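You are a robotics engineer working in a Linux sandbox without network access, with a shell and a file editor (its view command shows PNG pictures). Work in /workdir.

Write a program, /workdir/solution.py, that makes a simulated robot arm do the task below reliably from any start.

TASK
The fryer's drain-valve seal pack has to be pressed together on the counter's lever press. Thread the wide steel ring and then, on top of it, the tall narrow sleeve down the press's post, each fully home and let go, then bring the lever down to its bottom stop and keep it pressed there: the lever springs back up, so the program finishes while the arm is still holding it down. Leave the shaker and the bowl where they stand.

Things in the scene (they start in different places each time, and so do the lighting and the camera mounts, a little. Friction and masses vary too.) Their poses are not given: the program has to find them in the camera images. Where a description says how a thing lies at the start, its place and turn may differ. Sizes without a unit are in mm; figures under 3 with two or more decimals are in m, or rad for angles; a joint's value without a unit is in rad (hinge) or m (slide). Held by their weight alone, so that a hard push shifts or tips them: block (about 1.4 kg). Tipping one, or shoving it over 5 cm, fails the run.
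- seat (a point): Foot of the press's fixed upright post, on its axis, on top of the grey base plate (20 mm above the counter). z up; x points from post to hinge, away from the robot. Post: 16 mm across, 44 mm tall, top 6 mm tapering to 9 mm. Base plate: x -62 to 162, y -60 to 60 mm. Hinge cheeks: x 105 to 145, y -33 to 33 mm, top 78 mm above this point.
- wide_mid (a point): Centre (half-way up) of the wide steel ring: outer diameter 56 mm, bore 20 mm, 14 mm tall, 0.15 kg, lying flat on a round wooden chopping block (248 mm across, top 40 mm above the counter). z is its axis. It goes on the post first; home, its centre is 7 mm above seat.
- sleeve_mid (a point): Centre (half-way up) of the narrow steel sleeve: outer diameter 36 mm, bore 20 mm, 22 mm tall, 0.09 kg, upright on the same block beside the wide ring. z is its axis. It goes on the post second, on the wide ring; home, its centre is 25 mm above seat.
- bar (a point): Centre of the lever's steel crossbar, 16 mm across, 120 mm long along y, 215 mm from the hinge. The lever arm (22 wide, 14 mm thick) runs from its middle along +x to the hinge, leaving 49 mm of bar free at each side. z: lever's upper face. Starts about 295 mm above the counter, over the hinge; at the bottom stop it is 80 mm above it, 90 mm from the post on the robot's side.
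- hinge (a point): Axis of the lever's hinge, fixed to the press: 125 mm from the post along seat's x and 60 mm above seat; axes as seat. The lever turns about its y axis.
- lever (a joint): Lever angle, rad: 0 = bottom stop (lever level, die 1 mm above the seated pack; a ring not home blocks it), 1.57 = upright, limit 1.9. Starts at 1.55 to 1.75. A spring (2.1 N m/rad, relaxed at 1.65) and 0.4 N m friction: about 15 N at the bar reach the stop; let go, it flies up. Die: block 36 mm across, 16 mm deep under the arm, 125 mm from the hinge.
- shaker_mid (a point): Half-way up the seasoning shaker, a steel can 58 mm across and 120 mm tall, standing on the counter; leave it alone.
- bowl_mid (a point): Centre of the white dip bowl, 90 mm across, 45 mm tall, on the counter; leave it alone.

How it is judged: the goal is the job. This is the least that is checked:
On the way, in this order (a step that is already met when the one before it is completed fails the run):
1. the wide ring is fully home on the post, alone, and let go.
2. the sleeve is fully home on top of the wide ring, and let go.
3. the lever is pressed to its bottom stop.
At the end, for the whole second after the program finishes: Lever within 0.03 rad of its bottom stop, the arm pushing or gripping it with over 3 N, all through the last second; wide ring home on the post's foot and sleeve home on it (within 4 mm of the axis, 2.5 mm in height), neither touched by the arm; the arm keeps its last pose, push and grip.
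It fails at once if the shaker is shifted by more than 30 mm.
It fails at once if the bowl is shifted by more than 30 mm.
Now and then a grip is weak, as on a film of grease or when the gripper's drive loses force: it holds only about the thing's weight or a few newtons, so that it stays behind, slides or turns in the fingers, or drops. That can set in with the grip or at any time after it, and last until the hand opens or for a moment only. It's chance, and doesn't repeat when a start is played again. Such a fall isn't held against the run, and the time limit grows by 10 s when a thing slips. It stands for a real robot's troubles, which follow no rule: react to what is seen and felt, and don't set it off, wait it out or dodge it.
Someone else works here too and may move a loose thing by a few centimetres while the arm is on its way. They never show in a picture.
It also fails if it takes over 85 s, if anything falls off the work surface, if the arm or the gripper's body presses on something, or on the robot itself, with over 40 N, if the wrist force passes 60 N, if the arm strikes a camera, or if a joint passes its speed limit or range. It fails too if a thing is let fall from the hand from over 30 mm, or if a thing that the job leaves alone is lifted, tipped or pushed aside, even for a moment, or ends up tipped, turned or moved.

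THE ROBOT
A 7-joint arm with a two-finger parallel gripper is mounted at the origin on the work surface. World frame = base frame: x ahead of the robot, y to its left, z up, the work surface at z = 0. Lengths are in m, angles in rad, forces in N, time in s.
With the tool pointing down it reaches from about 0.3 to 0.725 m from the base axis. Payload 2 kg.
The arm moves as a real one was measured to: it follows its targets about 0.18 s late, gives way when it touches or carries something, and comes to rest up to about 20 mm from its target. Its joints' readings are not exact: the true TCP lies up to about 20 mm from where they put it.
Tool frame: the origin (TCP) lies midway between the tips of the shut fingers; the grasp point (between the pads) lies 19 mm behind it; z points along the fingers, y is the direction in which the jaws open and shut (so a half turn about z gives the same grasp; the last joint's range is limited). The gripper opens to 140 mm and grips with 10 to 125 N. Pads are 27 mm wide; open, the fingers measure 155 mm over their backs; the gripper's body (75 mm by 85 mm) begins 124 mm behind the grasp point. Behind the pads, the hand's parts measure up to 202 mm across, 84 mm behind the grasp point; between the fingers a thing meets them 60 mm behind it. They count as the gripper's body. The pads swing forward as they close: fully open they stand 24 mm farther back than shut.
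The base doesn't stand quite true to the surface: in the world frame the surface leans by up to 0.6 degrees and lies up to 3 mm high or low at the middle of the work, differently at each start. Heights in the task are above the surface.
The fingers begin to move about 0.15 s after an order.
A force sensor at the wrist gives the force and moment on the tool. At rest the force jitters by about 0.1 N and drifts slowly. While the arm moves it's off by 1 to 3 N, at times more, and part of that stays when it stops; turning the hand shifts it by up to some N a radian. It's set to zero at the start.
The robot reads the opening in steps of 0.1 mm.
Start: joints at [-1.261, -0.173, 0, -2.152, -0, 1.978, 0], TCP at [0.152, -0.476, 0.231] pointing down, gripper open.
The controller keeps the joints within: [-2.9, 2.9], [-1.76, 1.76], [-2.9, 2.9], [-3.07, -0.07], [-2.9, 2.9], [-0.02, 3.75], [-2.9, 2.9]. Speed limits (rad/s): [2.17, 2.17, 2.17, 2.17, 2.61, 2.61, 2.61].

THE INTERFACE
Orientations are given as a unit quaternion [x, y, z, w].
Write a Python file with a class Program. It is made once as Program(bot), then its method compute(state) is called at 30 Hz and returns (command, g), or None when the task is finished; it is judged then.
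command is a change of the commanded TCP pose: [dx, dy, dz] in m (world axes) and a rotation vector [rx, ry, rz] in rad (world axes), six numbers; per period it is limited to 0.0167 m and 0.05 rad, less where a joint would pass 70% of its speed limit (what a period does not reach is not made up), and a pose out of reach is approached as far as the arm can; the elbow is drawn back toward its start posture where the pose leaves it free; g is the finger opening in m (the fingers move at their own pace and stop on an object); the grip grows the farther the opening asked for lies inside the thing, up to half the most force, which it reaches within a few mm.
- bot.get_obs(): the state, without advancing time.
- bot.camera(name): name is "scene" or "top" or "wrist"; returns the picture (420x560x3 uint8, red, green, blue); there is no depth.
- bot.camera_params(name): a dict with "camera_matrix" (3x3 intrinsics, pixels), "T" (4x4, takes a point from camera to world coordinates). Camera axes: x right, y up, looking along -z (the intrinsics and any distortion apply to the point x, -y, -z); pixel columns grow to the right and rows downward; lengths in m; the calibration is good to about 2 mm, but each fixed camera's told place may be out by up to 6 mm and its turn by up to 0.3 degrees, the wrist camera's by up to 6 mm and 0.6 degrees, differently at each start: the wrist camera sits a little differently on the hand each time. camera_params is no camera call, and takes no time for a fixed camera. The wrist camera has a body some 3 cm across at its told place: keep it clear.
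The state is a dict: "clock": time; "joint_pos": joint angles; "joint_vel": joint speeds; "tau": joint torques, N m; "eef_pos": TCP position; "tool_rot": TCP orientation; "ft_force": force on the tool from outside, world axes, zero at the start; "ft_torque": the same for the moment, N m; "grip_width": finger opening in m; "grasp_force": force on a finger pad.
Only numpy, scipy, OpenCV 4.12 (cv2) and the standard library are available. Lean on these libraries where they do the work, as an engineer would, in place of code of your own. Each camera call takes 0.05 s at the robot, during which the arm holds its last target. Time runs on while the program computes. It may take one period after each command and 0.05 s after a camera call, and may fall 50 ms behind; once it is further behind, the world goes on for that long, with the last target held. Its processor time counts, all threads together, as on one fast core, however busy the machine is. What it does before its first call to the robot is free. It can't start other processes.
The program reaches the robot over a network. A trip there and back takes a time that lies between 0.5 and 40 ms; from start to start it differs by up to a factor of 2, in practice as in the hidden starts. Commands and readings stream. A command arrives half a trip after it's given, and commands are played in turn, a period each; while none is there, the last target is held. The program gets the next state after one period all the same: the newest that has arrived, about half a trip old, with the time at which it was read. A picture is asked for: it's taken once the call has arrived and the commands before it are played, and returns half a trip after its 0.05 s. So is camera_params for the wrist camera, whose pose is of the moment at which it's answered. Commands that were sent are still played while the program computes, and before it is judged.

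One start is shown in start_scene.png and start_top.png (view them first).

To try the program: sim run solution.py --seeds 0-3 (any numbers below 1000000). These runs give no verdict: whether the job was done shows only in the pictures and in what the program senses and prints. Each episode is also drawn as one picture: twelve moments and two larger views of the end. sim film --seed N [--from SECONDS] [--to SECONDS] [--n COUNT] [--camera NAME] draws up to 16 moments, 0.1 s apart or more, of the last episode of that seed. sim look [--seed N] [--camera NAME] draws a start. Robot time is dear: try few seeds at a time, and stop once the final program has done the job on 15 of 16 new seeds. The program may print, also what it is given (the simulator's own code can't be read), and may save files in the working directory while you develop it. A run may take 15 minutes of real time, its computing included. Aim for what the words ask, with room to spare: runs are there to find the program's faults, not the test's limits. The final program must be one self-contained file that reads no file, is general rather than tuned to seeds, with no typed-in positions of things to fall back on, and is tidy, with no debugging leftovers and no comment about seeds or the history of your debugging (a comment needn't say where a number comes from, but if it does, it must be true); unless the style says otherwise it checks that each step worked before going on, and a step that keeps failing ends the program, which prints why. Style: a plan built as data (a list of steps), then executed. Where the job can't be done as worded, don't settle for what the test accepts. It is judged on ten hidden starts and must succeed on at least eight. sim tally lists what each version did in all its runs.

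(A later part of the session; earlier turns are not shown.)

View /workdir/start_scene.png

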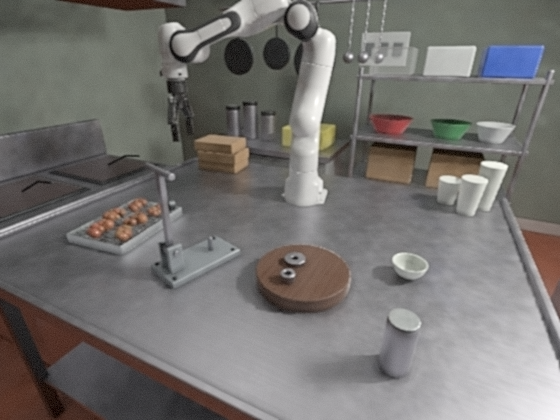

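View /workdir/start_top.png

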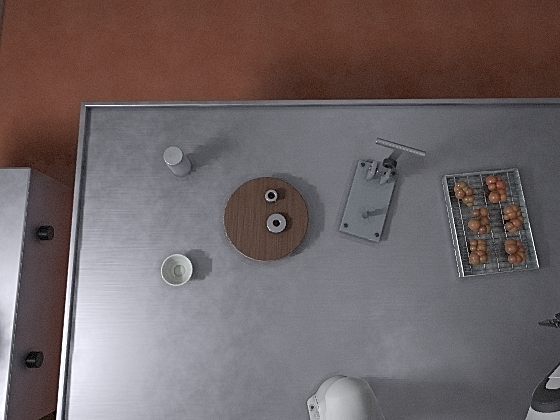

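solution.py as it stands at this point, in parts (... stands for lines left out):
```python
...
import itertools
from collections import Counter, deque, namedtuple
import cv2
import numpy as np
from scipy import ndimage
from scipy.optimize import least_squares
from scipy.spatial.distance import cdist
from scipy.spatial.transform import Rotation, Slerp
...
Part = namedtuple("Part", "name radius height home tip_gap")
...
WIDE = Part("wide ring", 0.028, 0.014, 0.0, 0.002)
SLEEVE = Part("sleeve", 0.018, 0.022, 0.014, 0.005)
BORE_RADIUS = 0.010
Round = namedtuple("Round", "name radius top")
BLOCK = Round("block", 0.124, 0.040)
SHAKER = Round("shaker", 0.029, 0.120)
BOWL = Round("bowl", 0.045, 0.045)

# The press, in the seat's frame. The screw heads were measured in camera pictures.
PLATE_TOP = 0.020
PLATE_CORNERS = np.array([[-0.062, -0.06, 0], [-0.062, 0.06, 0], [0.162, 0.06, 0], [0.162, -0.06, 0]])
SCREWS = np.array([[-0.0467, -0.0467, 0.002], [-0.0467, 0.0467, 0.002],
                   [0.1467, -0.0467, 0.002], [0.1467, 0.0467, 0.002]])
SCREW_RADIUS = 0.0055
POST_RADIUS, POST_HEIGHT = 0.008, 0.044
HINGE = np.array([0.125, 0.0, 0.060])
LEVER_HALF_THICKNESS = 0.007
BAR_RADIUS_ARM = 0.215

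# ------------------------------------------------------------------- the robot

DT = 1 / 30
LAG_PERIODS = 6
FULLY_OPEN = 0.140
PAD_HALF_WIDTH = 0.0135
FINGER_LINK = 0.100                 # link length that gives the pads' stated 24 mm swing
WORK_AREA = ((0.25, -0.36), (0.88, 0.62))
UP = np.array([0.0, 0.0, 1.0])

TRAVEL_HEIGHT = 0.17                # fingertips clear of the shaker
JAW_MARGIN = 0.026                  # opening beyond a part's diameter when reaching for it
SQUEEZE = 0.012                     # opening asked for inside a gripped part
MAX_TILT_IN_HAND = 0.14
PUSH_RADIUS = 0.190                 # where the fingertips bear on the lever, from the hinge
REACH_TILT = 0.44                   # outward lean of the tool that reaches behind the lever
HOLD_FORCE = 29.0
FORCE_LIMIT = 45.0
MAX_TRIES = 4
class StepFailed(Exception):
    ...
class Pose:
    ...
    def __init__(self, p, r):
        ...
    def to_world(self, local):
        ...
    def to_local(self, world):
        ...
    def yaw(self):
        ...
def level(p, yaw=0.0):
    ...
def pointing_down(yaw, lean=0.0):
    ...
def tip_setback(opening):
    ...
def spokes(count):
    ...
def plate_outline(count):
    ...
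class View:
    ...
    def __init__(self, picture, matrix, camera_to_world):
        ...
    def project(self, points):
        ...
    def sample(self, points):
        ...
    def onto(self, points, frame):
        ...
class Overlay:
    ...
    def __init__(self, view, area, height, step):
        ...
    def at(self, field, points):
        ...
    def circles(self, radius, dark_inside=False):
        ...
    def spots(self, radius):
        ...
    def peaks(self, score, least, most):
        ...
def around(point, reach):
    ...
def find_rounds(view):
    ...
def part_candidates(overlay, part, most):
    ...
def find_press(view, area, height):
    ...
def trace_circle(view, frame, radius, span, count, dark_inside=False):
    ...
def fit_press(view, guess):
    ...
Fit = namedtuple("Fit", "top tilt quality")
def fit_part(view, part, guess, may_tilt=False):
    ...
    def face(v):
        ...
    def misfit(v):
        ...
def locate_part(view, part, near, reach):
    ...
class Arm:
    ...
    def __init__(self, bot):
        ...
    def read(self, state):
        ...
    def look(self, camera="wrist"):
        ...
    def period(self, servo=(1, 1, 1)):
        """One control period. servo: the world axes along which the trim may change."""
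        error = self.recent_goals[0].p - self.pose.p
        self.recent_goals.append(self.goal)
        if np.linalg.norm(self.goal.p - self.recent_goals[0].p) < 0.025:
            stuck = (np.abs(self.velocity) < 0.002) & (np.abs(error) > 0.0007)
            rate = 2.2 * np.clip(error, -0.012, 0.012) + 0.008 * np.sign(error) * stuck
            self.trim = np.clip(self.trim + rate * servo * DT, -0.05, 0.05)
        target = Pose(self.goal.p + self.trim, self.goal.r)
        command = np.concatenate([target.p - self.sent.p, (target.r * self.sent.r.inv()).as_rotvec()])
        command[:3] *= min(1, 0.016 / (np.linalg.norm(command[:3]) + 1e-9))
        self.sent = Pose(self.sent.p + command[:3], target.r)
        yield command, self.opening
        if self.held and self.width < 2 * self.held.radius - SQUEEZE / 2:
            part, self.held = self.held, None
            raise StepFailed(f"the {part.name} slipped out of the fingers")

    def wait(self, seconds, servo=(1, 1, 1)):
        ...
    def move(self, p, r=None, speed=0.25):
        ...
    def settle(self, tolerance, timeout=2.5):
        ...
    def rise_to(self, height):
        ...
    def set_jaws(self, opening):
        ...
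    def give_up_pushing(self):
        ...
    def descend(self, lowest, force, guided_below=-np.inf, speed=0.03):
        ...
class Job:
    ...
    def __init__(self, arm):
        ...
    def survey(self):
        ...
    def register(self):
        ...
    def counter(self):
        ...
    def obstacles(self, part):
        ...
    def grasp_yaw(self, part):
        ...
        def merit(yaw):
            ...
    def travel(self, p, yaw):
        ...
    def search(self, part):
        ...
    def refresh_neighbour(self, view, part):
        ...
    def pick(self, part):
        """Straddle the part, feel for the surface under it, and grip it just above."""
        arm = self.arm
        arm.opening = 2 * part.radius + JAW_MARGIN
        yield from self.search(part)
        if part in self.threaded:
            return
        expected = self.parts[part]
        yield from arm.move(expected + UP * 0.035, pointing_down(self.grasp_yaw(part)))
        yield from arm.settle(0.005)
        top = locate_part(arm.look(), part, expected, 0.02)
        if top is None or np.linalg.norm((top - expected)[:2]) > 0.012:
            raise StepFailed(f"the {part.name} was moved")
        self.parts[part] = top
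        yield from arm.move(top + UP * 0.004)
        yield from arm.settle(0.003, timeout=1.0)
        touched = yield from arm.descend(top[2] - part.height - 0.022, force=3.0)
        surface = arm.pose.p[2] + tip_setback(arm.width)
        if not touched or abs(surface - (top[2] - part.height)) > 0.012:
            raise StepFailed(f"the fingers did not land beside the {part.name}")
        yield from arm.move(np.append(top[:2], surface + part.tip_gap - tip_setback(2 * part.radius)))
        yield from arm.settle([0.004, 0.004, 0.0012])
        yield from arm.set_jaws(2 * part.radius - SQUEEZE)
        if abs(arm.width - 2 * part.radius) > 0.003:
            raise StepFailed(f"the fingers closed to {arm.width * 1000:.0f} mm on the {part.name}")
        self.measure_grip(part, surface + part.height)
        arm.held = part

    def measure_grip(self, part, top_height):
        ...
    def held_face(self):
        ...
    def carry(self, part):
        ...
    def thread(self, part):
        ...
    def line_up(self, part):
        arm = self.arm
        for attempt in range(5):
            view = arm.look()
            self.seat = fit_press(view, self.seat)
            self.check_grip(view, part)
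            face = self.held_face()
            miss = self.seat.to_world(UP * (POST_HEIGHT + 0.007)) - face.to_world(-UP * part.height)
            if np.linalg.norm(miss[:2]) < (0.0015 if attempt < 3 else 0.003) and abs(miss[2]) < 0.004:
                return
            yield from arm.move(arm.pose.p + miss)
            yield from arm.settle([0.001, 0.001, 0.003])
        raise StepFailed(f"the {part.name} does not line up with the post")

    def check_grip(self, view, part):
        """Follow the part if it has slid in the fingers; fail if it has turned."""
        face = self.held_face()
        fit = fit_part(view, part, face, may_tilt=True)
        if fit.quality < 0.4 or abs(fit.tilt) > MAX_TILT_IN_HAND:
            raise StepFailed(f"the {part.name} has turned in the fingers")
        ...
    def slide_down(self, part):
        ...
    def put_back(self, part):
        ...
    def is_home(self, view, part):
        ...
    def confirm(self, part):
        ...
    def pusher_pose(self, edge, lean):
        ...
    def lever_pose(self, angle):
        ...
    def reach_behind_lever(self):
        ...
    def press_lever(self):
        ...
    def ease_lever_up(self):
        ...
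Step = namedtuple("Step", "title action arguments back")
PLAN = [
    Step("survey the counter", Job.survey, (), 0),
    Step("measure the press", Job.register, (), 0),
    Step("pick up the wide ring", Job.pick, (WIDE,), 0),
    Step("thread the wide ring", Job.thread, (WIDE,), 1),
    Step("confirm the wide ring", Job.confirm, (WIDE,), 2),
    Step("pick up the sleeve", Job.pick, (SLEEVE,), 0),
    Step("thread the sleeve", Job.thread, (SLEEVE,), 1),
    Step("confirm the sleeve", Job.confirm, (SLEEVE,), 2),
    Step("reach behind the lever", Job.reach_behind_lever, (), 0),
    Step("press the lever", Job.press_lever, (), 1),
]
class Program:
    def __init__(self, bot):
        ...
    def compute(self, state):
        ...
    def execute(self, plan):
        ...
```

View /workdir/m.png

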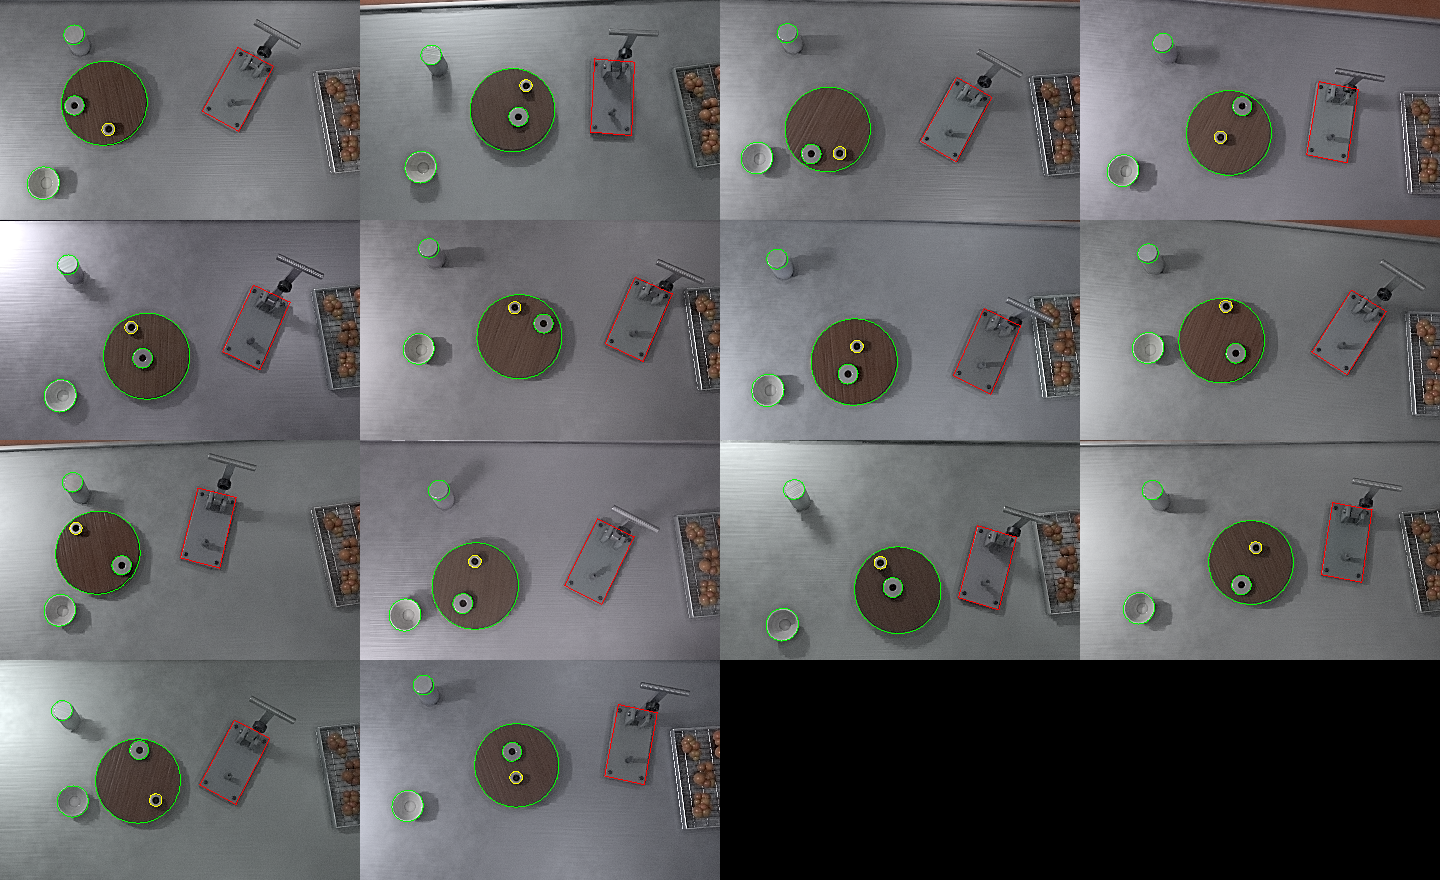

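```bash
cd /workdir; python - <<'E'
s=open('solution.py').read()
s=s.replace("""[[-0.0467, -0.0467, 0.002], [-0.0467, 0.0467, 0.002],
                   [0.1467, -0.0467, 0.002], [0.1467, 0.0467, 0.002]]""","""[[-0.0445, -0.0467, 0.002], [-0.0445, 0.0467, 0.002],
                   [0.1490, -0.0467, 0.002], [0.1490, 0.0467, 0.002]]""")
open('solution.py','w').write(s)
E
cat > wrap.py <<'E'

# ---- development recording
import pickle,os,time,traceback,sys
np.set_printoptions(precision=1,suppress=True,linewidth=200)
REC=dict(log=[],shots=[]);CUR={}
def now(): return CUR['st']['clock']
_look=Arm.look
def look(self,camera='wrist'):
    v=_look(self,camera); j=CUR['job']
    REC['shots'].append(dict(t=now(),fn=sys._getframe(1).f_code.co_name,cam=camera,grey=v.grey.astype(np.uint8),focal=v.focal,middle=v.middle,axes=v.axes,eye=v.eye,p=self.pose.p,q=self.pose.r.as_quat(),held=self.held and self.held.name,in_hand=j.in_hand,seat=j.seat and (j.seat.p.copy(),j.seat.yaw),parts={k.name:x for k,x in j.parts.items()}))
    return v
Arm.look=look
_fp=fit_part
def fit_part(view,part,guess,may_tilt=False):
    f=_fp(view,part,guess,may_tilt); fn=sys._getframe(1).f_code.co_name
    if fn in('check_grip','is_home'):
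        j=CUR['job']
        print('   %.1f %s q=%.2f tilt=%.3f d=%s rel.seat=%s'%(now(),fn,f.quality,f.tilt,guess.to_local(f.top.p)*1e3,j.seat.to_local(guess.p-UP*part.height)*1e3))
    return f
_ds=Arm.descend
def descend(self,lowest,*a,**k):
    r=yield from _ds(self,lowest,*a,**k)
    print('   %.1f descend %s above lowest %.1f F=%s'%(now(),r,(self.pose.p[2]-lowest)*1e3,self.force)); return r
Arm.descend=descend
_mg=Job.measure_grip
def mg(self,part,h):
    _mg(self,part,h); print('   %.1f grip w=%.1f in_hand=%s shift=%s top seen-touch=%.1f'%(now(),self.arm.width*1e3,self.in_hand*1e3,self.arm.camera_shift*1e3,(self.parts[part][2]-h)*1e3))
Job.measure_grip=mg
def _w(st):
    def a(job,*x):
        print('%.1f %s'%(now(),st.title)); yield from st.action(job,*x)
    return st._replace(action=a)
PLAN=[_w(s) for s in PLAN]
_P=Program
class Program(_P):
    def compute(self,st):
        CUR['st']=st;CUR['job']=self.job;a=self.arm
        try: r=_P.compute(self,st)
        except Exception: traceback.print_exc(file=sys.stdout); r=None
        REC['log'].append(np.r_[st['clock'],a.goal.p,a.pose.p,a.trim,a.force,a.width,st['grasp_force'],st['joint_pos']])
        if r is None:
            j=self.job
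            if j.seat: print('end %.1f F=%s tip-stop=%s'%(now(),a.force,j.seat.r.inv().apply(a.pose.p-j.lever_pose(0).p)*1e3))
        if r is None or (now()>83 and not CUR.get('saved')):
            CUR['saved']=1
            n='/workdir/d/r_%d_%d.pkl'%(time.time()%1e6,os.getpid()); pickle.dump(REC,open(n,'wb')); print(n)
        return r
E
cat > go.sh <<'E'
cat solution.py wrap.py $2 > dev.py; sim run dev.py --seeds $1
E
time sh go.sh 0-1
```

```text
seed 0: ran (40.4 s, 0.63 s of it while the program computed)
  peaks (forces smoothed over 0.04 s; joint_speed as a share of its limit): {'wrist_N': 7.79, 'joint_speed': 0.35}
  printed:
    0.0 survey the counter
    0.1 measure the press
    3.0 pick up the wide ring
       11.1 descend True above lowest 18.7 F=[-2.3 -1.2  4.4]
    Could not pick up the wide ring: the fingers closed to 51 mm on the wide ring. Trying again.
    13.8 pick up the wide ring
       20.0 descend True above lowest 17.8 F=[-2.  -1.   4.1]
    Could not pick up the wide ring: the fingers closed to 51 mm on the wide ring. Trying again.
    22.7 pick up the wide ring
       28.9 descend True above lowest 18.1 F=[-2.  -0.7  4. ]
    Could not pick up the wide ring: the fingers closed to 51 mm on the wide ring. Trying again.
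    31.6 pick up the wide ring
       37.8 descend True above lowest 18.1 F=[-1.5 -1.8  4.4]
    Giving up: cannot pick up the wide ring: the fingers closed to 51 mm on the wide ring.
    end 39.1 F=[-0.5  0.6 -2. ] tip-stop=[-189.8  391.6  -47.9]
    /workdir/d/r_216936_4725.pkl
seed 1: ran (39.85 s, 0.59 s of it while the program computed)
  peaks (forces smoothed over 0.04 s; joint_speed as a share of its limit): {'wrist_N': 9.81, 'joint_speed': 0.29}
  printed:
    0.0 survey the counter
    0.1 measure the press
    2.9 pick up the wide ring
       9.9 descend True above lowest 18.8 F=[-2.7 -0.2  6.5]
    Could not pick up the wide ring: the fingers closed to 51 mm on the wide ring. Trying again.
    12.2 pick up the wide ring
       18.4 descend True above lowest 17.6 F=[-2.7 -1.4  5.9]
    Could not pick up the wide ring: the fingers closed to 51 mm on the wide ring. Trying again.
    20.9 pick up the wide ring
       27.1 descend True above lowest 18.1 F=[-3.1 -0.   5.6]
    Could not pick up the wide ring: the fingers closed to 51 mm on the wide ring. Trying again.
    29.7 pick up the wide ring
       35.9 descend True above lowest 18.2 F=[-3.3 -0.1  6.2]
    Giving up: cannot pick up the wide ring: the fingers closed to 51 mm on the wide ring.
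    end 38.5 F=[ 0.4  0.4 -1.3] tip-stop=[ 39.8 267.3 -42.9]
    /workdir/d/r_216931_4723.pkl
seed 0 drawn, picture: /workdir/pics/film_17_0.png
seed 1 drawn, picture: /workdir/pics/film_17_1.png
2 run

real	1m5.366s
user	0m0.047s
sys	0m0.020s
```

```bash
cd /workdir; cat > lg.py <<'E'
import pickle,sys,numpy as np
np.set_printoptions(precision=1,suppress=True,linewidth=200,floatmode='fixed')
L=np.array(pickle.load(open(sys.argv[1],'rb'))['log']);a,b,k=float(sys.argv[2]),float(sys.argv[3]),int(sys.argv[4])
for r in L[(L[:,0]>=a)&(L[:,0]<=b)][::k]: print('%.2f'%r[0],'pos',r[4:7]*1e3,'err',(r[4:7]-r[1:4])*1e3,'trim',r[7:10]*1e3,'F',r[10:13],'w %.1f g %.0f'%(r[13]*1e3,r[14]))
E
python lg.py d/r_216936_4725.pkl 5 14.2 4
```

View /workdir/pics/film_17_0.png

```text
5.02 pos [552.7 366.5 180.8] err [ 6.8  1.1 -3.1] trim [5.2 0.1 3.6] F [-0.0 -0.3 -0.5] w 82.0 g 0
5.15 pos [555.2 364.2 181.4] err [ 9.3 -1.2 -2.6] trim [2.7 0.2 4.4] F [-1.0 -0.5 -0.4] w 82.0 g 0
5.28 pos [555.6 364.4 181.1] err [ 9.7 -1.0 -2.8] trim [-0.5  0.9  5.7] F [-0.3 -0.4 -0.1] w 82.0 g 0
5.42 pos [554.1 366.4 180.3] err [ 8.2  1.0 -3.6] trim [-3.0  0.8  6.7] F [-0.6  0.2 -0.6] w 82.0 g 0
5.55 pos [552.4 368.5 180.7] err [ 6.5  3.0 -3.3] trim [-5.1  0.1  8.0] F [-0.4  0.1  0.1] w 82.0 g 0
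5.68 pos [551.0 369.5 182.5] err [ 5.1  4.0 -1.5] trim [-6.8 -1.0  8.7] F [-0.2  0.1  0.0] w 82.0 g 0
5.82 pos [550.3 369.5 184.9] err [4.3 4.1 0.9] trim [-8.1 -3.0  8.6] F [-0.4  0.0 -0.1] w 82.0 g 0
5.95 pos [550.0 369.1 186.8] err [4.1 3.6 2.8] trim [-9.9 -4.4  8.0] F [ 0.1 -0.0 -0.0] w 82.0 g 0
6.08 pos [549.3 367.5 187.1] err [3.3 2.1 3.2] trim [-11.2  -5.2   6.8] F [-0.2  0.5 -0.4] w 82.0 g 0
6.22 pos [547.1 365.6 186.3] err [1.2 0.2 2.3] trim [-11.8  -5.5   6.0] F [-0.3 -0.7 -0.0] w 82.0 g 0
6.35 pos [544.9 364.2 185.3] err [-1.0 -1.3  1.3] trim [-11.8  -5.2   5.5] F [-0.5  0.1  0.1] w 82.0 g 0
6.48 pos [543.5 363.4 184.6] err [-2.4 -2.1  0.7] trim [-11.2  -4.7   5.2] F [-0.6  0.0 -0.1] w 82.0 g 0
6.78 pos [543.0 363.1 183.9] err [-3.1 -2.5  2.3] trim [-10.1  -3.3   5.2] F [-0.5  0.2 -0.1] w 82.0 g 0
6.92 pos [542.9 363.2 183.7] err [-4.5 -3.8 18.0] trim [-8.2 -1.5  5.2] F [-0.7  0.3 -0.0] w 82.0 g 0
7.05 pos [541.6 362.0 181.4] err [-7.9 -7.2 39.6] trim [-7.5 -1.2  5.0] F [-0.5 -0.5  1.1] w 82.0 g 0
7.18 pos [540.7 361.8 170.0] err [-10.7  -9.5  52.0] trim [-7.5 -1.2  5.0] F [-0.9  0.4  1.8] w 82.0 g 0
7.32 pos [542.0 364.3 146.8] err [-10.8  -8.5  44.7] trim [-6.2 -0.3  3.3] F [0.0 0.5 0.5] w 82.0 g 0
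7.45 pos [543.1 366.5 120.3] err [-9.9 -6.5 20.6] trim [-3.6  1.4 -0.2] F [-0.9  1.0 -0.9] w 82.0 g 0
7.58 pos [544.6 368.1 101.0] err [-8.4 -4.9  1.3] trim [-1.0  3.0 -1.9] F [ 0.5  0.2 -1.8] w 82.0 g 0
7.72 pos [545.5 368.1  92.8] err [-7.4 -4.8 -7.0] trim [ 1.3  4.9 -0.5] F [-0.3  0.4 -1.2] w 82.0 g 0
7.85 pos [547.1 368.3  93.2] err [-5.9 -4.6 -6.6] trim [3.2 6.3 1.9] F [-0.1  0.0 -0.3] w 82.0 g 0
7.98 pos [550.6 370.7  97.0] err [-2.4 -2.2 -2.7] trim [4.3 7.2 3.1] F [-1.1 -0.3 -0.1] w 82.0 g 0
8.12 pos [553.6 373.0 100.4] err [0.6 0.1 0.7] trim [4.4 7.5 3.3] F [-0.6  0.3  0.2] w 82.0 g 0
8.25 pos [555.2 374.4 101.7] err [2.2 1.4 2.0] trim [3.9 7.2 2.8] F [-0.5 -0.2  0.2] w 82.0 g 0
8.47 pos [555.1 374.5 100.8] err [2.3 1.4 3.5] trim [3.0 6.4 2.1] F [-0.8 -0.2 -0.0] w 82.0 g 0
8.60 pos [554.8 374.4 100.0] err [ 2.6  0.5 16.5] trim [2.4 4.9 1.9] F [-0.4 -0.2  0.0] w 82.0 g 0
8.73 pos [553.8 373.8  96.5] err [ 2.3 -0.9 26.9] trim [2.0 4.4 1.1] F [0.1 0.1 1.1] w 82.0 g 0
8.87 pos [553.2 373.7  85.8] err [ 1.7 -1.1 18.5] trim [ 1.1  4.5 -1.5] F [-0.8  0.1 -0.3] w 82.0 g 0
9.00 pos [552.5 374.3  71.4] err [ 1.1 -0.5  4.2] trim [ 0.7  4.7 -3.7] F [-0.6 -0.6 -0.1] w 82.0 g 0
9.13 pos [551.7 374.8  62.8] err [ 0.2 -0.1 -4.5] trim [ 0.6  4.7 -3.1] F [-0.3 -0.1 -0.5] w 82.0 g 0
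9.27 pos [551.4 375.1  61.0] err [ 0.0  0.3 -6.2] trim [ 0.5  4.7 -1.1] F [-0.2  0.0  0.5] w 82.0 g 0
9.40 pos [551.4 375.5  61.0] err [ 0.0  0.7 -6.3] trim [0.5 4.5 1.8] F [-0.5 -0.0 -0.0] w 82.0 g 0
9.53 pos [551.4 375.5  61.0] err [ 0.0  0.7 -6.3] trim [0.5 4.3 4.7] F [-0.3 -0.1 -0.3] w 82.0 g 0
9.67 pos [551.8 375.5  61.9] err [ 0.4  0.7 -5.3] trim [0.5 3.9 6.4] F [-0.5 -0.5  0.0] w 82.0 g 0
9.80 pos [552.7 375.8  64.2] err [ 1.3  1.0 -3.1] trim [0.2 3.3 7.6] F [-0.5 -0.1 -0.0] w 82.0 g 0
9.93 pos [553.6 376.1  66.4] err [2.2 1.2 3.2] trim [-0.3  2.2  7.6] F [-0.8  0.0  0.0] w 82.0 g 0
10.07 pos [554.0 375.9  67.2] err [2.6 1.1 7.9] trim [-1.3  1.0  7.6] F [-0.7 -0.1 -0.4] w 82.0 g 0
10.20 pos [553.9 375.0  66.6] err [ 2.5  0.2 11.3] trim [-2.9  0.9  7.6] F [-0.5  0.2 -0.1] w 82.0 g 0
10.33 pos [552.0 373.4  64.1] err [ 0.6 -1.4 12.8] trim [-3.3  1.1  7.6] F [-0.1 -0.2 -0.2] w 82.0 g 0
10.47 pos [550.0 372.8  60.6] err [-1.4 -2.0 13.4] trim [-3.1  1.6  7.6] F [-0.0  0.5 -0.2] w 82.0 g 0
10.60 pos [548.5 372.5  57.6] err [-2.9 -2.3 14.3] trim [-2.4  2.8  7.6] F [-0.2 -0.1  0.0] w 82.0 g 0
10.73 pos [547.9 372.6  54.8] err [-3.5 -2.3 15.5] trim [-1.1  4.6  7.6] F [-0.3 -0.3  0.2] w 82.0 g 0
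10.87 pos [548.0 373.3  51.3] err [-3.4 -1.5 16.1] trim [0.9 5.1 7.6] F [-0.9 -0.2  0.2] w 82.0 g 0
11.00 pos [548.2 373.9  46.8] err [-3.2 -1.0 15.6] trim [2.7 5.7 7.6] F [-0.2  0.0 -0.5] w 82.0 g 0
11.13 pos [548.7 374.0  46.0] err [-1.0 -0.3 -2.1] trim [3.2 6.1 0.0] F [-2.7 -1.3  4.5] w 82.0 g 3
11.27 pos [548.7 374.1  46.1] err [-2.7 -0.7 -6.0] trim [ 3.1  6.1 -0.0] F [-2.9 -1.5  3.3] w 82.0 g 2
11.40 pos [549.6 374.4  46.8] err [-1.8 -0.4 -5.2] trim [3.4 6.1 0.8] F [-0.7 -0.2 -0.4] w 82.0 g 0
11.53 pos [551.3 374.9  48.2] err [-0.1  0.0 -3.8] trim [3.6 6.2 2.0] F [-0.6 -0.1 -0.2] w 82.0 g 0
11.67 pos [552.5 375.3  49.3] err [ 1.1  0.5 -2.8] trim [3.4 6.1 3.0] F [-0.5 -0.2 -0.0] w 82.0 g 0
11.80 pos [553.2 375.8  50.0] err [ 1.8  0.9 -2.1] trim [3.0 5.8 3.6] F [-0.3  0.0 -0.0] w 82.0 g 0
11.93 pos [553.4 376.1  50.3] err [ 2.0  1.2 -1.8] trim [1.9 5.2 4.7] F [-0.0 -0.1 -0.3] w 82.0 g 0
12.07 pos [553.4 376.2  50.3] err [ 2.0  1.4 -1.8] trim [0.2 3.8 6.3] F [-0.1 -0.1 -0.4] w 82.0 g 0
12.20 pos [553.3 376.3  50.3] err [ 1.9  1.5 -1.8] trim [-1.4  2.3  7.9] F [-0.1  0.0 -0.2] w 82.0 g 0
12.33 pos [553.5 376.2  50.6] err [ 2.1  1.4 -1.4] trim [-2.5  0.8  8.9] F [-0.3  0.3 -0.2] w 82.0 g 0
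12.47 pos [554.2 376.2  52.0] err [ 2.8  1.4 -0.0] trim [-3.3 -0.7  9.1] F [-0.6  0.5 -0.2] w 82.0 g 0
12.60 pos [555.1 376.1  53.6] err [3.7 1.2 1.5] trim [-4.3 -1.8  8.8] F [-0.1  0.4  0.0] w 82.0 g 0
12.73 pos [555.7 375.5  54.4] err [4.3 0.7 2.3] trim [-5.7 -2.1  8.2] F [-0.4  0.1 -0.1] w 82.0 g 0
12.87 pos [555.1 374.7  54.1] err [ 3.6 -0.1  2.0] trim [-7.2 -2.2  7.0] F [-0.3  0.0 -0.1] w 82.0 g 0
13.00 pos [553.0 374.0  53.1] err [ 1.6 -0.8  1.0] trim [-7.9 -2.0  6.6] F [-0.2 -0.4 -0.1] w 82.0 g 0
13.13 pos [550.9 373.8  52.2] err [-0.5 -1.1  0.2] trim [-8.0 -1.2  6.4] F [-0.4  0.0  0.1] w 82.0 g 0
13.27 pos [549.8 373.8  51.9] err [-1.6 -1.0 -0.1] trim [-7.6 -0.1  6.4] F [-0.6  0.0 -0.3] w 82.0 g 0
13.40 pos [549.4 374.4  51.9] err [-2.0 -0.4 -0.1] trim [-7.0  0.1  6.5] F [-0.6 -0.1 -0.2] w 82.0 g 0
13.53 pos [549.1 374.8  51.9] err [-2.3 -0.1 -0.1] trim [-5.8  0.2  6.5] F [-0.7  0.3 -0.4] w 68.0 g 0
13.67 pos [550.0 375.4  54.4] err [-1.4  0.6  2.4] trim [-5.0  0.1  6.2] F [-0.6 -0.2 -1.2] w 50.8 g 65
13.80 pos [549.7 374.2  53.7] err [-1.8 -0.7  0.9] trim [-4.6  0.1  5.6] F [-0.7 -0.5 -1.8] w 50.8 g 65
13.93 pos [549.2 373.0  52.8] err [ -2.3  -1.8 -13.9] trim [-3.7  0.8  5.0] F [-0.6  0.4 -1.1] w 50.8 g 65
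14.07 pos [549.6 373.2  53.7] err [ -1.8  -1.7 -38.4] trim [-2.8  1.6  4.7] F [-0.9  0.5 -0.7] w 73.1 g 0
14.20 pos [553.1 375.3  64.4] err [  1.7   0.5 -56.5] trim [-2.8  1.6  4.7] F [-0.6  0.2 -1.7] w 82.0 g 0
```

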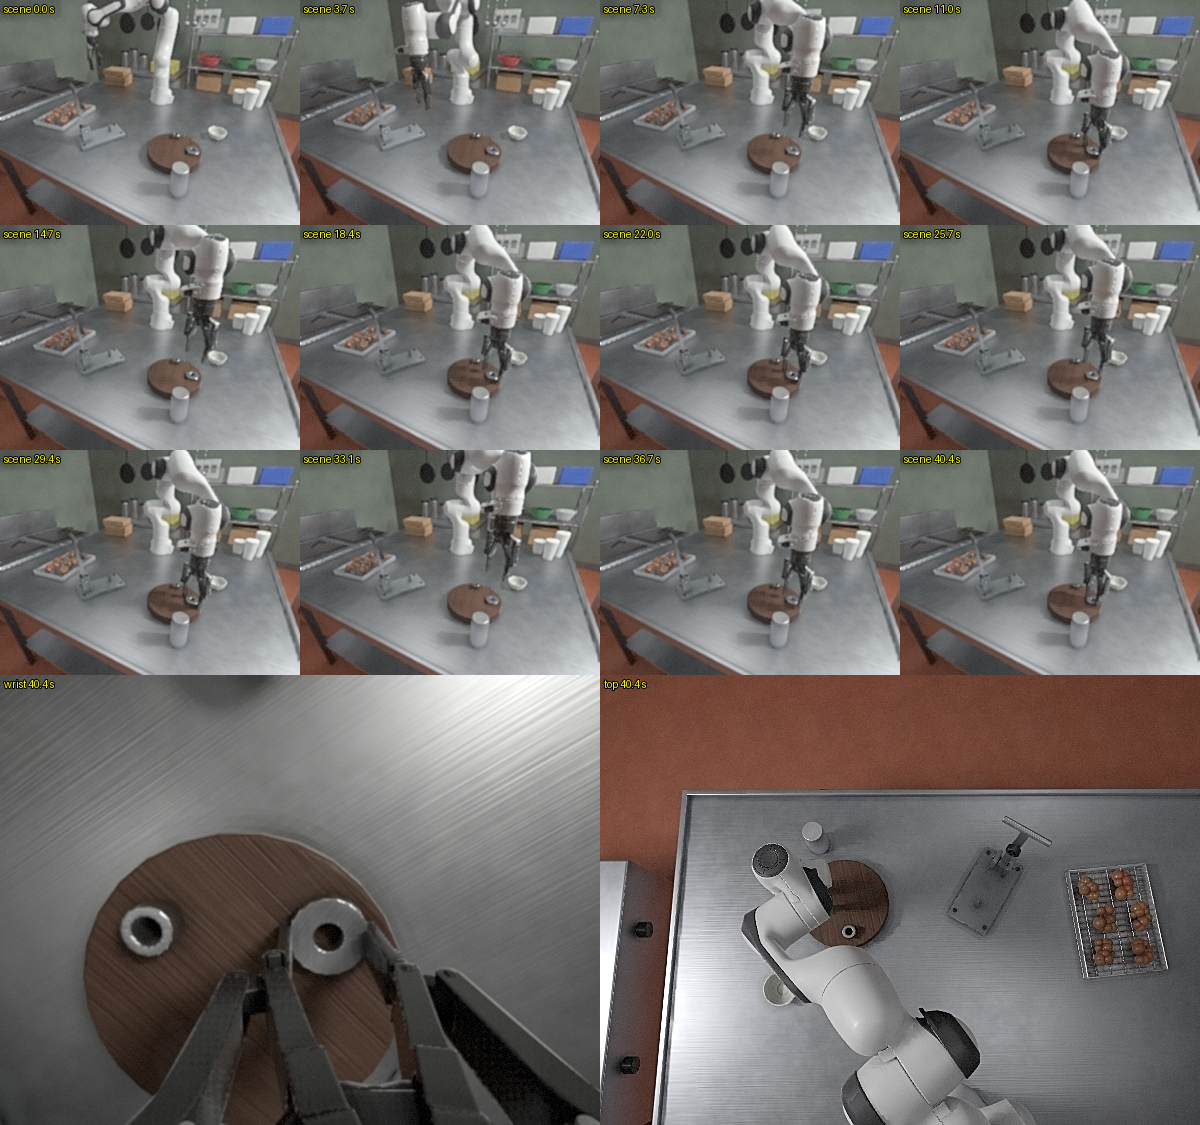

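```bash
cd /workdir; python -c "import matplotlib; print(matplotlib.__version__)"; cat > idn.py <<'E'
import pickle,numpy as np,cv2
from scipy.spatial.transform import Rotation as R
np.set_printoptions(precision=4,suppress=True,linewidth=200)
A=[0,0,0,.0825,-.0825,0,.088];D=[.333,0,.316,0,.384,0,0];AL=np.array([0,-1,1,1,-1,1,1])*np.pi/2
def fk(q,L=0):
    T=np.eye(4);Z=[];O=[]
    for a,d,al,t in zip(A,D,AL,q):
        ca,sa,c,s=np.cos(al),np.sin(al),np.cos(t),np.sin(t)
        T=T@np.array([[c,-s,0,a],[s*ca,c*ca,-sa,-sa*d],[s*sa,c*sa,ca,ca*d],[0,0,0,1]]);Z.append(T[:3,2]);O.append(T[:3,3])
    p=T[:3,3]+L*T[:3,2];Z=np.array(Z)
    return p,T[:3,:3],np.vstack([np.cross(Z,p-np.array(O)).T,Z.T])
if __name__=='__main__':
    log,_=pickle.load(open('d/p1.pkl','rb'))
    st=log[0][0];p,Rm,J=fk(st['joint_pos']);off=Rm.T@(st['eef_pos']-p);print(off,(R.from_matrix(Rm).inv()*R.from_quat(st['tool_rot'])).as_rotvec())
    E=[];V=[]
    log=log[:540]
    for i in range(2,len(log)):
        st=log[i][0];_,pc,qc,_=log[i-2];J=fk(st['joint_pos'],off[2])[2]
        e=np.r_[pc-st['eef_pos']-[0,0,-.0024],(R.from_quat(qc)*R.from_quat(st['tool_rot']).inv()).as_rotvec()]
        E.append(np.linalg.pinv(J)@e);V.append(st['joint_vel'])
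    E=np.array(E);V=np.array(V);im=np.full((800,1600,3),255,np.uint8)
    for j in range(7):
        o=np.array([200+400*(j%4),200+400*(j//4)]);cv2.line(im,tuple(o-[190,0]),tuple(o+[190,0]),(0,0,0));cv2.line(im,tuple(o-[0,190]),tuple(o+[0,190]),(0,0,0))
        P=o+np.c_[np.clip(E[:,j]/.05,-1,1),-np.clip(V[:,j]/.2,-1,1)]*190
        cv2.polylines(im,[np.int32(P)],False,(255,0,0))
    cv2.imwrite('m.png',im)
E
python idn.py
```

View /workdir/m.png

```text
[ 0.     -0.      0.3509] [ 0.  0. -0.]
Traceback (most recent call last):
  File "<string>", line 1, in <module>
    import matplotlib; print(matplotlib.__version__)
    ^^^^^^^^^^^^^^^^^
ModuleNotFoundError: No module named 'matplotlib'
```

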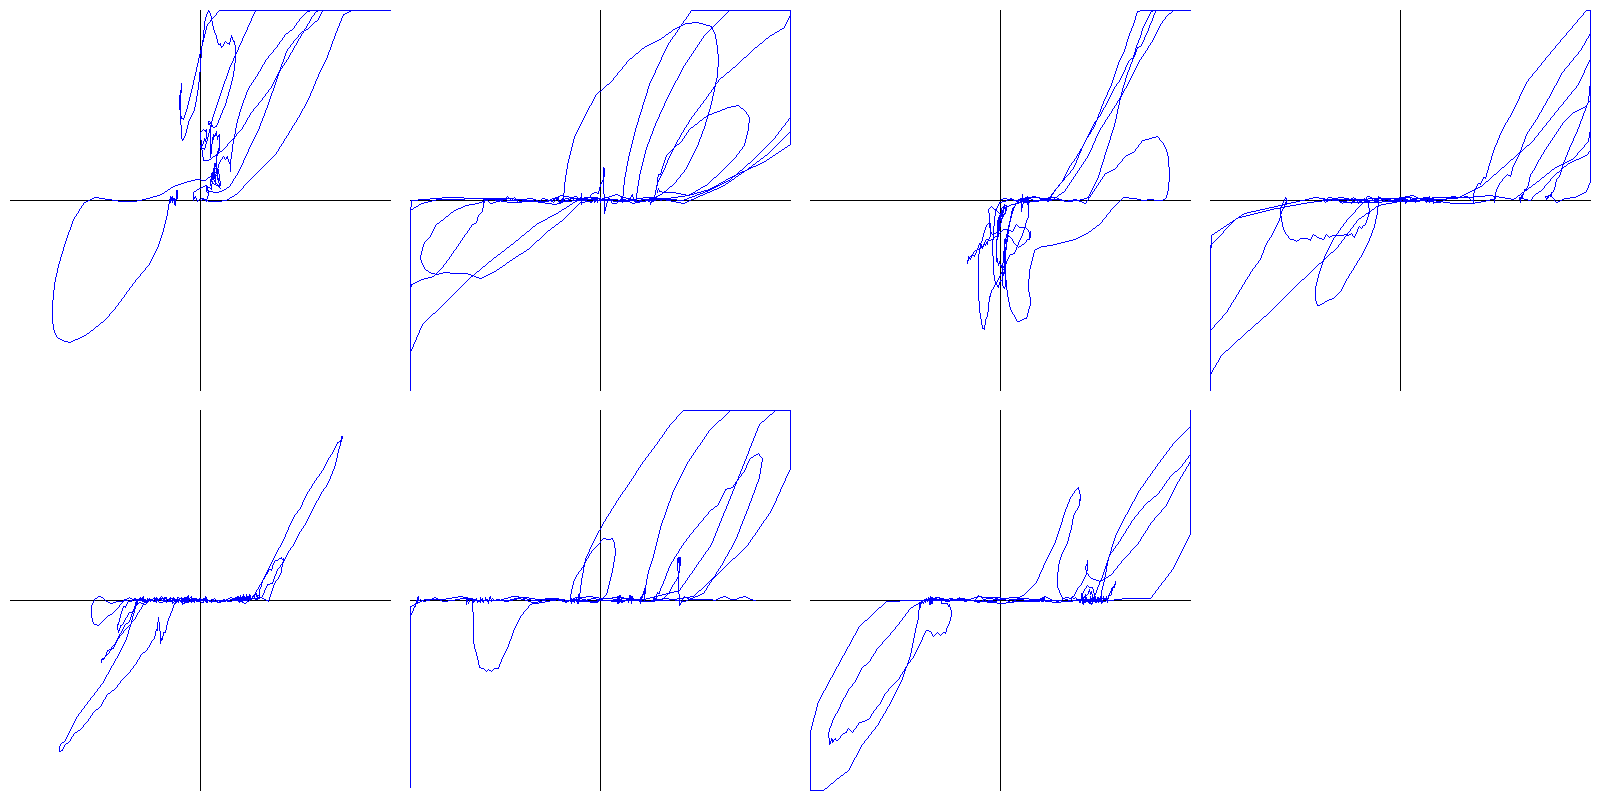

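```bash
cd /workdir; cat > idn2.py <<'E'
import pickle,numpy as np
from scipy.optimize import differential_evolution as de
np.set_printoptions(precision=4,suppress=True,linewidth=200)
h=1/120
for f in ('d/r_216936_4725.pkl','d/r_216931_4723.pkl'):
  L=np.array(pickle.load(open(f,'rb'))['log']);L=L[(L[:,0]>4)&(L[:,0]<27)]
  t=np.arange(L[0,0],L[-1,0],h)
  for ax in range(3):
    u=(L[:,1+ax]+L[:,7+ax])[np.searchsorted(L[:,0],t,'right')-1];y=np.interp(t,L[:,0],L[:,4+ax]);Fz=np.interp(t,L[:,0],L[:,12])>1.5
    def cost(P):
        w,z,fr,d,b=P;x=np.full(w.shape,y[0]);v=x*0;c=0;k=np.int32(d/h)
        for i in range(len(t)):
            v=v+h*(w*w*(u[np.maximum(i-k,0)]+b-x)-2*z*w*v);v=np.sign(v)*np.maximum(abs(v)-h*w*w*fr,0);x=x+h*v
            if Fz[i]: x[:]=y[i];v[:]=0
            c=c+abs(x-y[i])
        return c/len(t)
    r=de(cost,[(3,20),(.2,1.5),(0,.012),(0,.2),(-.006,.006)],vectorized=True,updating='deferred',maxiter=40,polish=False,seed=0);print(ax,r.x,r.fun)
E
python idn2.py
```

```text
0 [7.6536 1.2937 0.005  0.0934 0.003 ] 0.0018321861301158037
1 [ 9.288   0.4399  0.0038  0.1381 -0.0016] 0.0011178249981267238
2 [11.8806  0.5369  0.003   0.1595 -0.0045] 0.0015957475602057952
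0 [ 7.7391  1.4803  0.0056  0.0129 -0.0001] 0.0015660570443618127
1 [12.3107  0.4768  0.0017  0.1072 -0.0026] 0.0009409270821176544
2 [13.0644  0.5659  0.0037  0.1704 -0.0032] 0.0011190133621861388
```

```bash
cd /workdir; cat > tune.py <<'E'
import numpy as np,itertools
rng=np.random.default_rng(0);N=300;h=1/120
M=np.array([[7.6,1.3,.005,.09],[9.3,.44,.0038,.138],[11.9,.54,.003,.16],[7.7,1.4,.0056,.05],[12.3,.48,.0017,.11],[13,.56,.0037,.17],[8,.8,.006,.12]])[rng.integers(0,7,N)]
w,z,fr,d=M.T;fr=fr*rng.uniform(.7,1.4,N);k=np.int32(d/h);x0=rng.uniform(-.006,.006,N);u0=x0+fr*rng.uniform(-1,1,N)
out=[]
for ki,kp,bo,dz,vs in itertools.product((.8,1.2,1.6,2.2),(0,.25,.5),(0,.004,.008,.012),(.0005,.0009),(.001,.002)):
    x=x0.copy();v=x*0;I=u0+kp*x0;U=[u0];xp=x.copy();X=[]
    for i in range(480):
        if i%4==0:
            e=-x;vel=(x-xp)*30;xp=x.copy();out_=abs(e)>dz
            I=I+(ki*e*out_+bo*np.sign(e)*out_*(abs(vel)<vs))/30;u=I+kp*e;X.append(x)
        U.append(u);uu=np.array(U[max(0,i-25):]);ud=uu[np.maximum(len(uu)-1-k,0),np.arange(N)]
        v=v+h*(w*w*(ud-x)-2*z*w*v);v=np.sign(v)*np.maximum(abs(v)-h*w*w*fr,0);x=x+h*v
    X=abs(np.array(X));ts=(len(X)-np.argmax((X>.001)[::-1],0))*(X>.001).any(0)/30
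    out.append((ts.mean(),np.percentile(ts,90),X[45:].mean()*1e3,ki,kp,bo,dz,vs))
for o in sorted(out)[:14]+[o for o in out if o[3:6]==(2.2,0,.008)]:print(np.round(o,4))
E
python tune.py
```

```text
[7.5340e-01 1.3367e+00 2.9460e-01 2.2000e+00 2.5000e-01 4.0000e-03
 9.0000e-04 2.0000e-03]
[7.5340e-01 1.3367e+00 3.2470e-01 2.2000e+00 2.5000e-01 4.0000e-03
 5.0000e-04 2.0000e-03]
[7.6180e-01 1.3667e+00 2.6450e-01 2.2000e+00 2.5000e-01 4.0000e-03
 9.0000e-04 1.0000e-03]
[7.6180e-01 1.3667e+00 2.7120e-01 2.2000e+00 2.5000e-01 4.0000e-03
 5.0000e-04 1.0000e-03]
[7.841e-01 1.400e+00 2.884e-01 2.200e+00 5.000e-01 4.000e-03 5.000e-04
 2.000e-03]
[7.841e-01 1.400e+00 3.438e-01 2.200e+00 5.000e-01 4.000e-03 9.000e-04
 2.000e-03]
[7.9760e-01 1.4333e+00 2.7140e-01 2.2000e+00 5.0000e-01 4.0000e-03
 5.0000e-04 1.0000e-03]
[7.9760e-01 1.4333e+00 3.5730e-01 2.2000e+00 5.0000e-01 4.0000e-03
 9.0000e-04 1.0000e-03]
[8.6480e-01 1.5667e+00 3.5740e-01 1.6000e+00 0.0000e+00 4.0000e-03
 9.0000e-04 2.0000e-03]
[8.6480e-01 1.5667e+00 3.5920e-01 1.6000e+00 0.0000e+00 4.0000e-03
 5.0000e-04 2.0000e-03]
[8.774e-01 1.600e+00 3.069e-01 1.600e+00 0.000e+00 4.000e-03 5.000e-04
 1.000e-03]
[8.774e-01 1.600e+00 3.270e-01 1.600e+00 0.000e+00 4.000e-03 9.000e-04
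 1.000e-03]
[9.2260e-01 1.6333e+00 3.1800e-01 1.6000e+00 2.5000e-01 4.0000e-03
 5.0000e-04 2.0000e-03]
[9.2260e-01 1.6333e+00 3.5880e-01 1.6000e+00 2.5000e-01 4.0000e-03
 9.0000e-04 2.0000e-03]
[2.6643e+00 4.0000e+00 8.6840e-01 2.2000e+00 0.0000e+00 8.0000e-03
 5.0000e-04 1.0000e-03]
[2.7782e+00 4.0000e+00 9.7170e-01 2.2000e+00 0.0000e+00 8.0000e-03
 5.0000e-04 2.0000e-03]
[2.2176e+00 4.0000e+00 8.3290e-01 2.2000e+00 0.0000e+00 8.0000e-03
 9.0000e-04 1.0000e-03]
[2.4881e+00 4.0000e+00 9.3260e-01 2.2000e+00 0.0000e+00 8.0000e-03
 9.0000e-04 2.0000e-03]
```

```bash
cd /workdir; python - <<'E'
s=open('solution.py').read()
def rep(a,b):
    global s
    assert s.count(a)==1,a
    s=s.replace(a,b)
rep("LAG_PERIODS = 6","LAG_PERIODS = 7")
rep("""        error = self.recent_goals[0].p - self.pose.p
""","""        error = np.clip(self.recent_goals[0].p - self.pose.p, -0.01, 0.01) * servo
""")
rep("""< 0.025:
            stuck = (np.abs(self.velocity) < 0.002) & (np.abs(error) > 0.0007)
            rate = 2.2 * np.clip(error, -0.012, 0.012) + 0.008 * np.sign(error) * stuck
            self.trim = np.clip(self.trim + rate * servo * DT, -0.05, 0.05)
        target = Pose(self.goal.p + self.trim, self.goal.r)""","""< 0.022:
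            stuck = np.abs(self.velocity) < 0.0015          # the joints' friction has to be overcome
            rate = (1.8 * error + 0.004 * np.sign(error) * stuck) * (np.abs(error) > 0.0006)
            self.trim = np.clip(self.trim + rate * DT, -0.05, 0.05)
        target = Pose(self.goal.p + self.trim + 0.3 * error, self.goal.r)""")
rep("SQUEEZE = 0.012                     # opening asked for inside a gripped part","SQUEEZE = 0.016                     # opening asked for inside a gripped part\nFINGER_FLEX = 0.010                 # most that the opening reads inside a gripped part")
rep("self.width < 2 * self.held.radius - SQUEEZE / 2","self.width < 2 * self.held.radius - FINGER_FLEX")
rep("if abs(arm.width - 2 * part.radius) > 0.003:","if not -FINGER_FLEX < arm.width - 2 * part.radius < 0.003:")
open('solution.py','w').write(s)
E
sh go.sh 0
```

```text
seed 0: ran (78.12 s, 1.23 s of it while the program computed)
  peaks (forces smoothed over 0.04 s; joint_speed as a share of its limit): {'wrist_N': 10.72, 'joint_speed': 0.48}
  printed:
    0.0 survey the counter
    0.1 measure the press
    2.9 pick up the wide ring
       10.2 descend True above lowest 18.6 F=[-2.  -1.   4.5]
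       12.0 grip w=50.8 in_hand=[ -2.7   0.  -13.7] shift=[ 0.   1.8 -1.7] top seen-touch=-3.2
    12.0 thread the wide ring
       15.6 check_grip q=0.76 tilt=0.024 d=[ 0.4  0.8 -1.1] rel.seat=[-2.7  0.4 68.1]
       18.5 check_grip q=0.76 tilt=-0.077 d=[ 2.1  1.1 -7.1] rel.seat=[-0.5  1.9 54.8]
       21.1 check_grip q=0.72 tilt=-0.022 d=[ 1.4  1.1 -4.6] rel.seat=[ 1.3 -0.8 47.5]
       23.4 descend True above lowest 6.6 F=[-3.8  1.2  8.3]
    23.9 confirm the wide ring
       25.3 is_home q=0.82 tilt=-0.000 d=[ 3.9  1.2 -9.5] rel.seat=[0. 0. 0.]
    Could not confirm the wide ring: the wide ring is not home on the post. Trying again.
    25.3 pick up the wide ring
       26.6 is_home q=0.85 tilt=-0.000 d=[  4.2   0.9 -13.5] rel.seat=[0. 0. 0.]
       31.3 descend True above lowest 19.3 F=[-3.8  0.1  7. ]
       33.0 grip w=51.6 in_hand=[ -2.9   0.  -13.8] shift=[ 0.   2.2 -3.1] top seen-touch=-3.9
    33.0 thread the wide ring
       34.7 check_grip q=0.69 tilt=0.059 d=[-0.9 -0.   4.3] rel.seat=[-2.8 -2.3 68.1]
       36.0 check_grip q=0.68 tilt=0.027 d=[-0.1  0.2  1.7] rel.seat=[-0.3 -0.2 52.4]
       38.6 descend True above lowest 4.7 F=[-3.   1.   8.3]
    39.1 confirm the wide ring
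       40.5 is_home q=0.90 tilt=-0.001 d=[ 3.6  0.3 -9.2] rel.seat=[0. 0. 0.]
    Could not confirm the wide ring: the wide ring is not home on the post. Trying again.
    40.5 pick up the wide ring
       41.8 is_home q=0.82 tilt=-0.000 d=[  3.1   0.  -11.3] rel.seat=[0. 0. 0.]
    Could not pick up the wide ring: the wide ring was moved. Trying again.
    43.9 pick up the wide ring
       45.5 is_home q=0.89 tilt=0.000 d=[  1.9   2.5 -13.7] rel.seat=[0. 0. 0.]
       50.7 descend True above lowest 20.4 F=[-3.9  0.5  8. ]
       52.4 grip w=51.6 in_hand=[ -4.3   0.  -13.5] shift=[ 0.   2.4 -5.9] top seen-touch=-5.1
    52.4 thread the wide ring
       54.5 check_grip q=0.72 tilt=-0.010 d=[ 0.1  0.5 -0. ] rel.seat=[-6.5  0.3 70.5]
       57.1 check_grip q=0.72 tilt=-0.024 d=[ 0.3  0.6 -1.5] rel.seat=[ 1.  -0.4 50.6]
       59.7 descend True above lowest 5.9 F=[-2.   1.   7.9]
    60.2 confirm the wide ring
       61.6 is_home q=0.83 tilt=-0.000 d=[ 1.   0.4 -8.9] rel.seat=[0. 0. 0.]
    Could not confirm the wide ring: the wide ring is not home on the post. Trying again.
    61.6 pick up the wide ring
       63.0 is_home q=0.82 tilt=-0.000 d=[ 0.7 -0.4 -9. ] rel.seat=[0. 0. 0.]
       67.6 descend True above lowest 13.1 F=[-2.8  0.6  6. ]
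       69.1 grip w=51.8 in_hand=[ -4.1   0.  -13.7] shift=[ 0.  2. -1.] top seen-touch=2.3
    69.1 thread the wide ring
       70.6 check_grip q=0.68 tilt=0.027 d=[0.1 0.6 0.1] rel.seat=[-5.  -3.8 66.1]
       72.2 check_grip q=0.79 tilt=-0.057 d=[ 1.5  1.  -5.4] rel.seat=[ 0.5 -1.  51.5]
       74.8 descend True above lowest 5.1 F=[-3.8  1.1  8.1]
    75.3 confirm the wide ring
       76.7 is_home q=0.78 tilt=-0.001 d=[  4.4   0.6 -11.3] rel.seat=[0. 0. 0.]
    Giving up: cannot confirm the wide ring: the wide ring is not home on the post.
    end 76.7 F=[-0.5  0.1 -0. ] tip-stop=[50.9  1.4  9.7]
    /workdir/d/r_217181_7009.pkl
seed 0 drawn, picture: /workdir/pics/film_18_0.png
1 run
```

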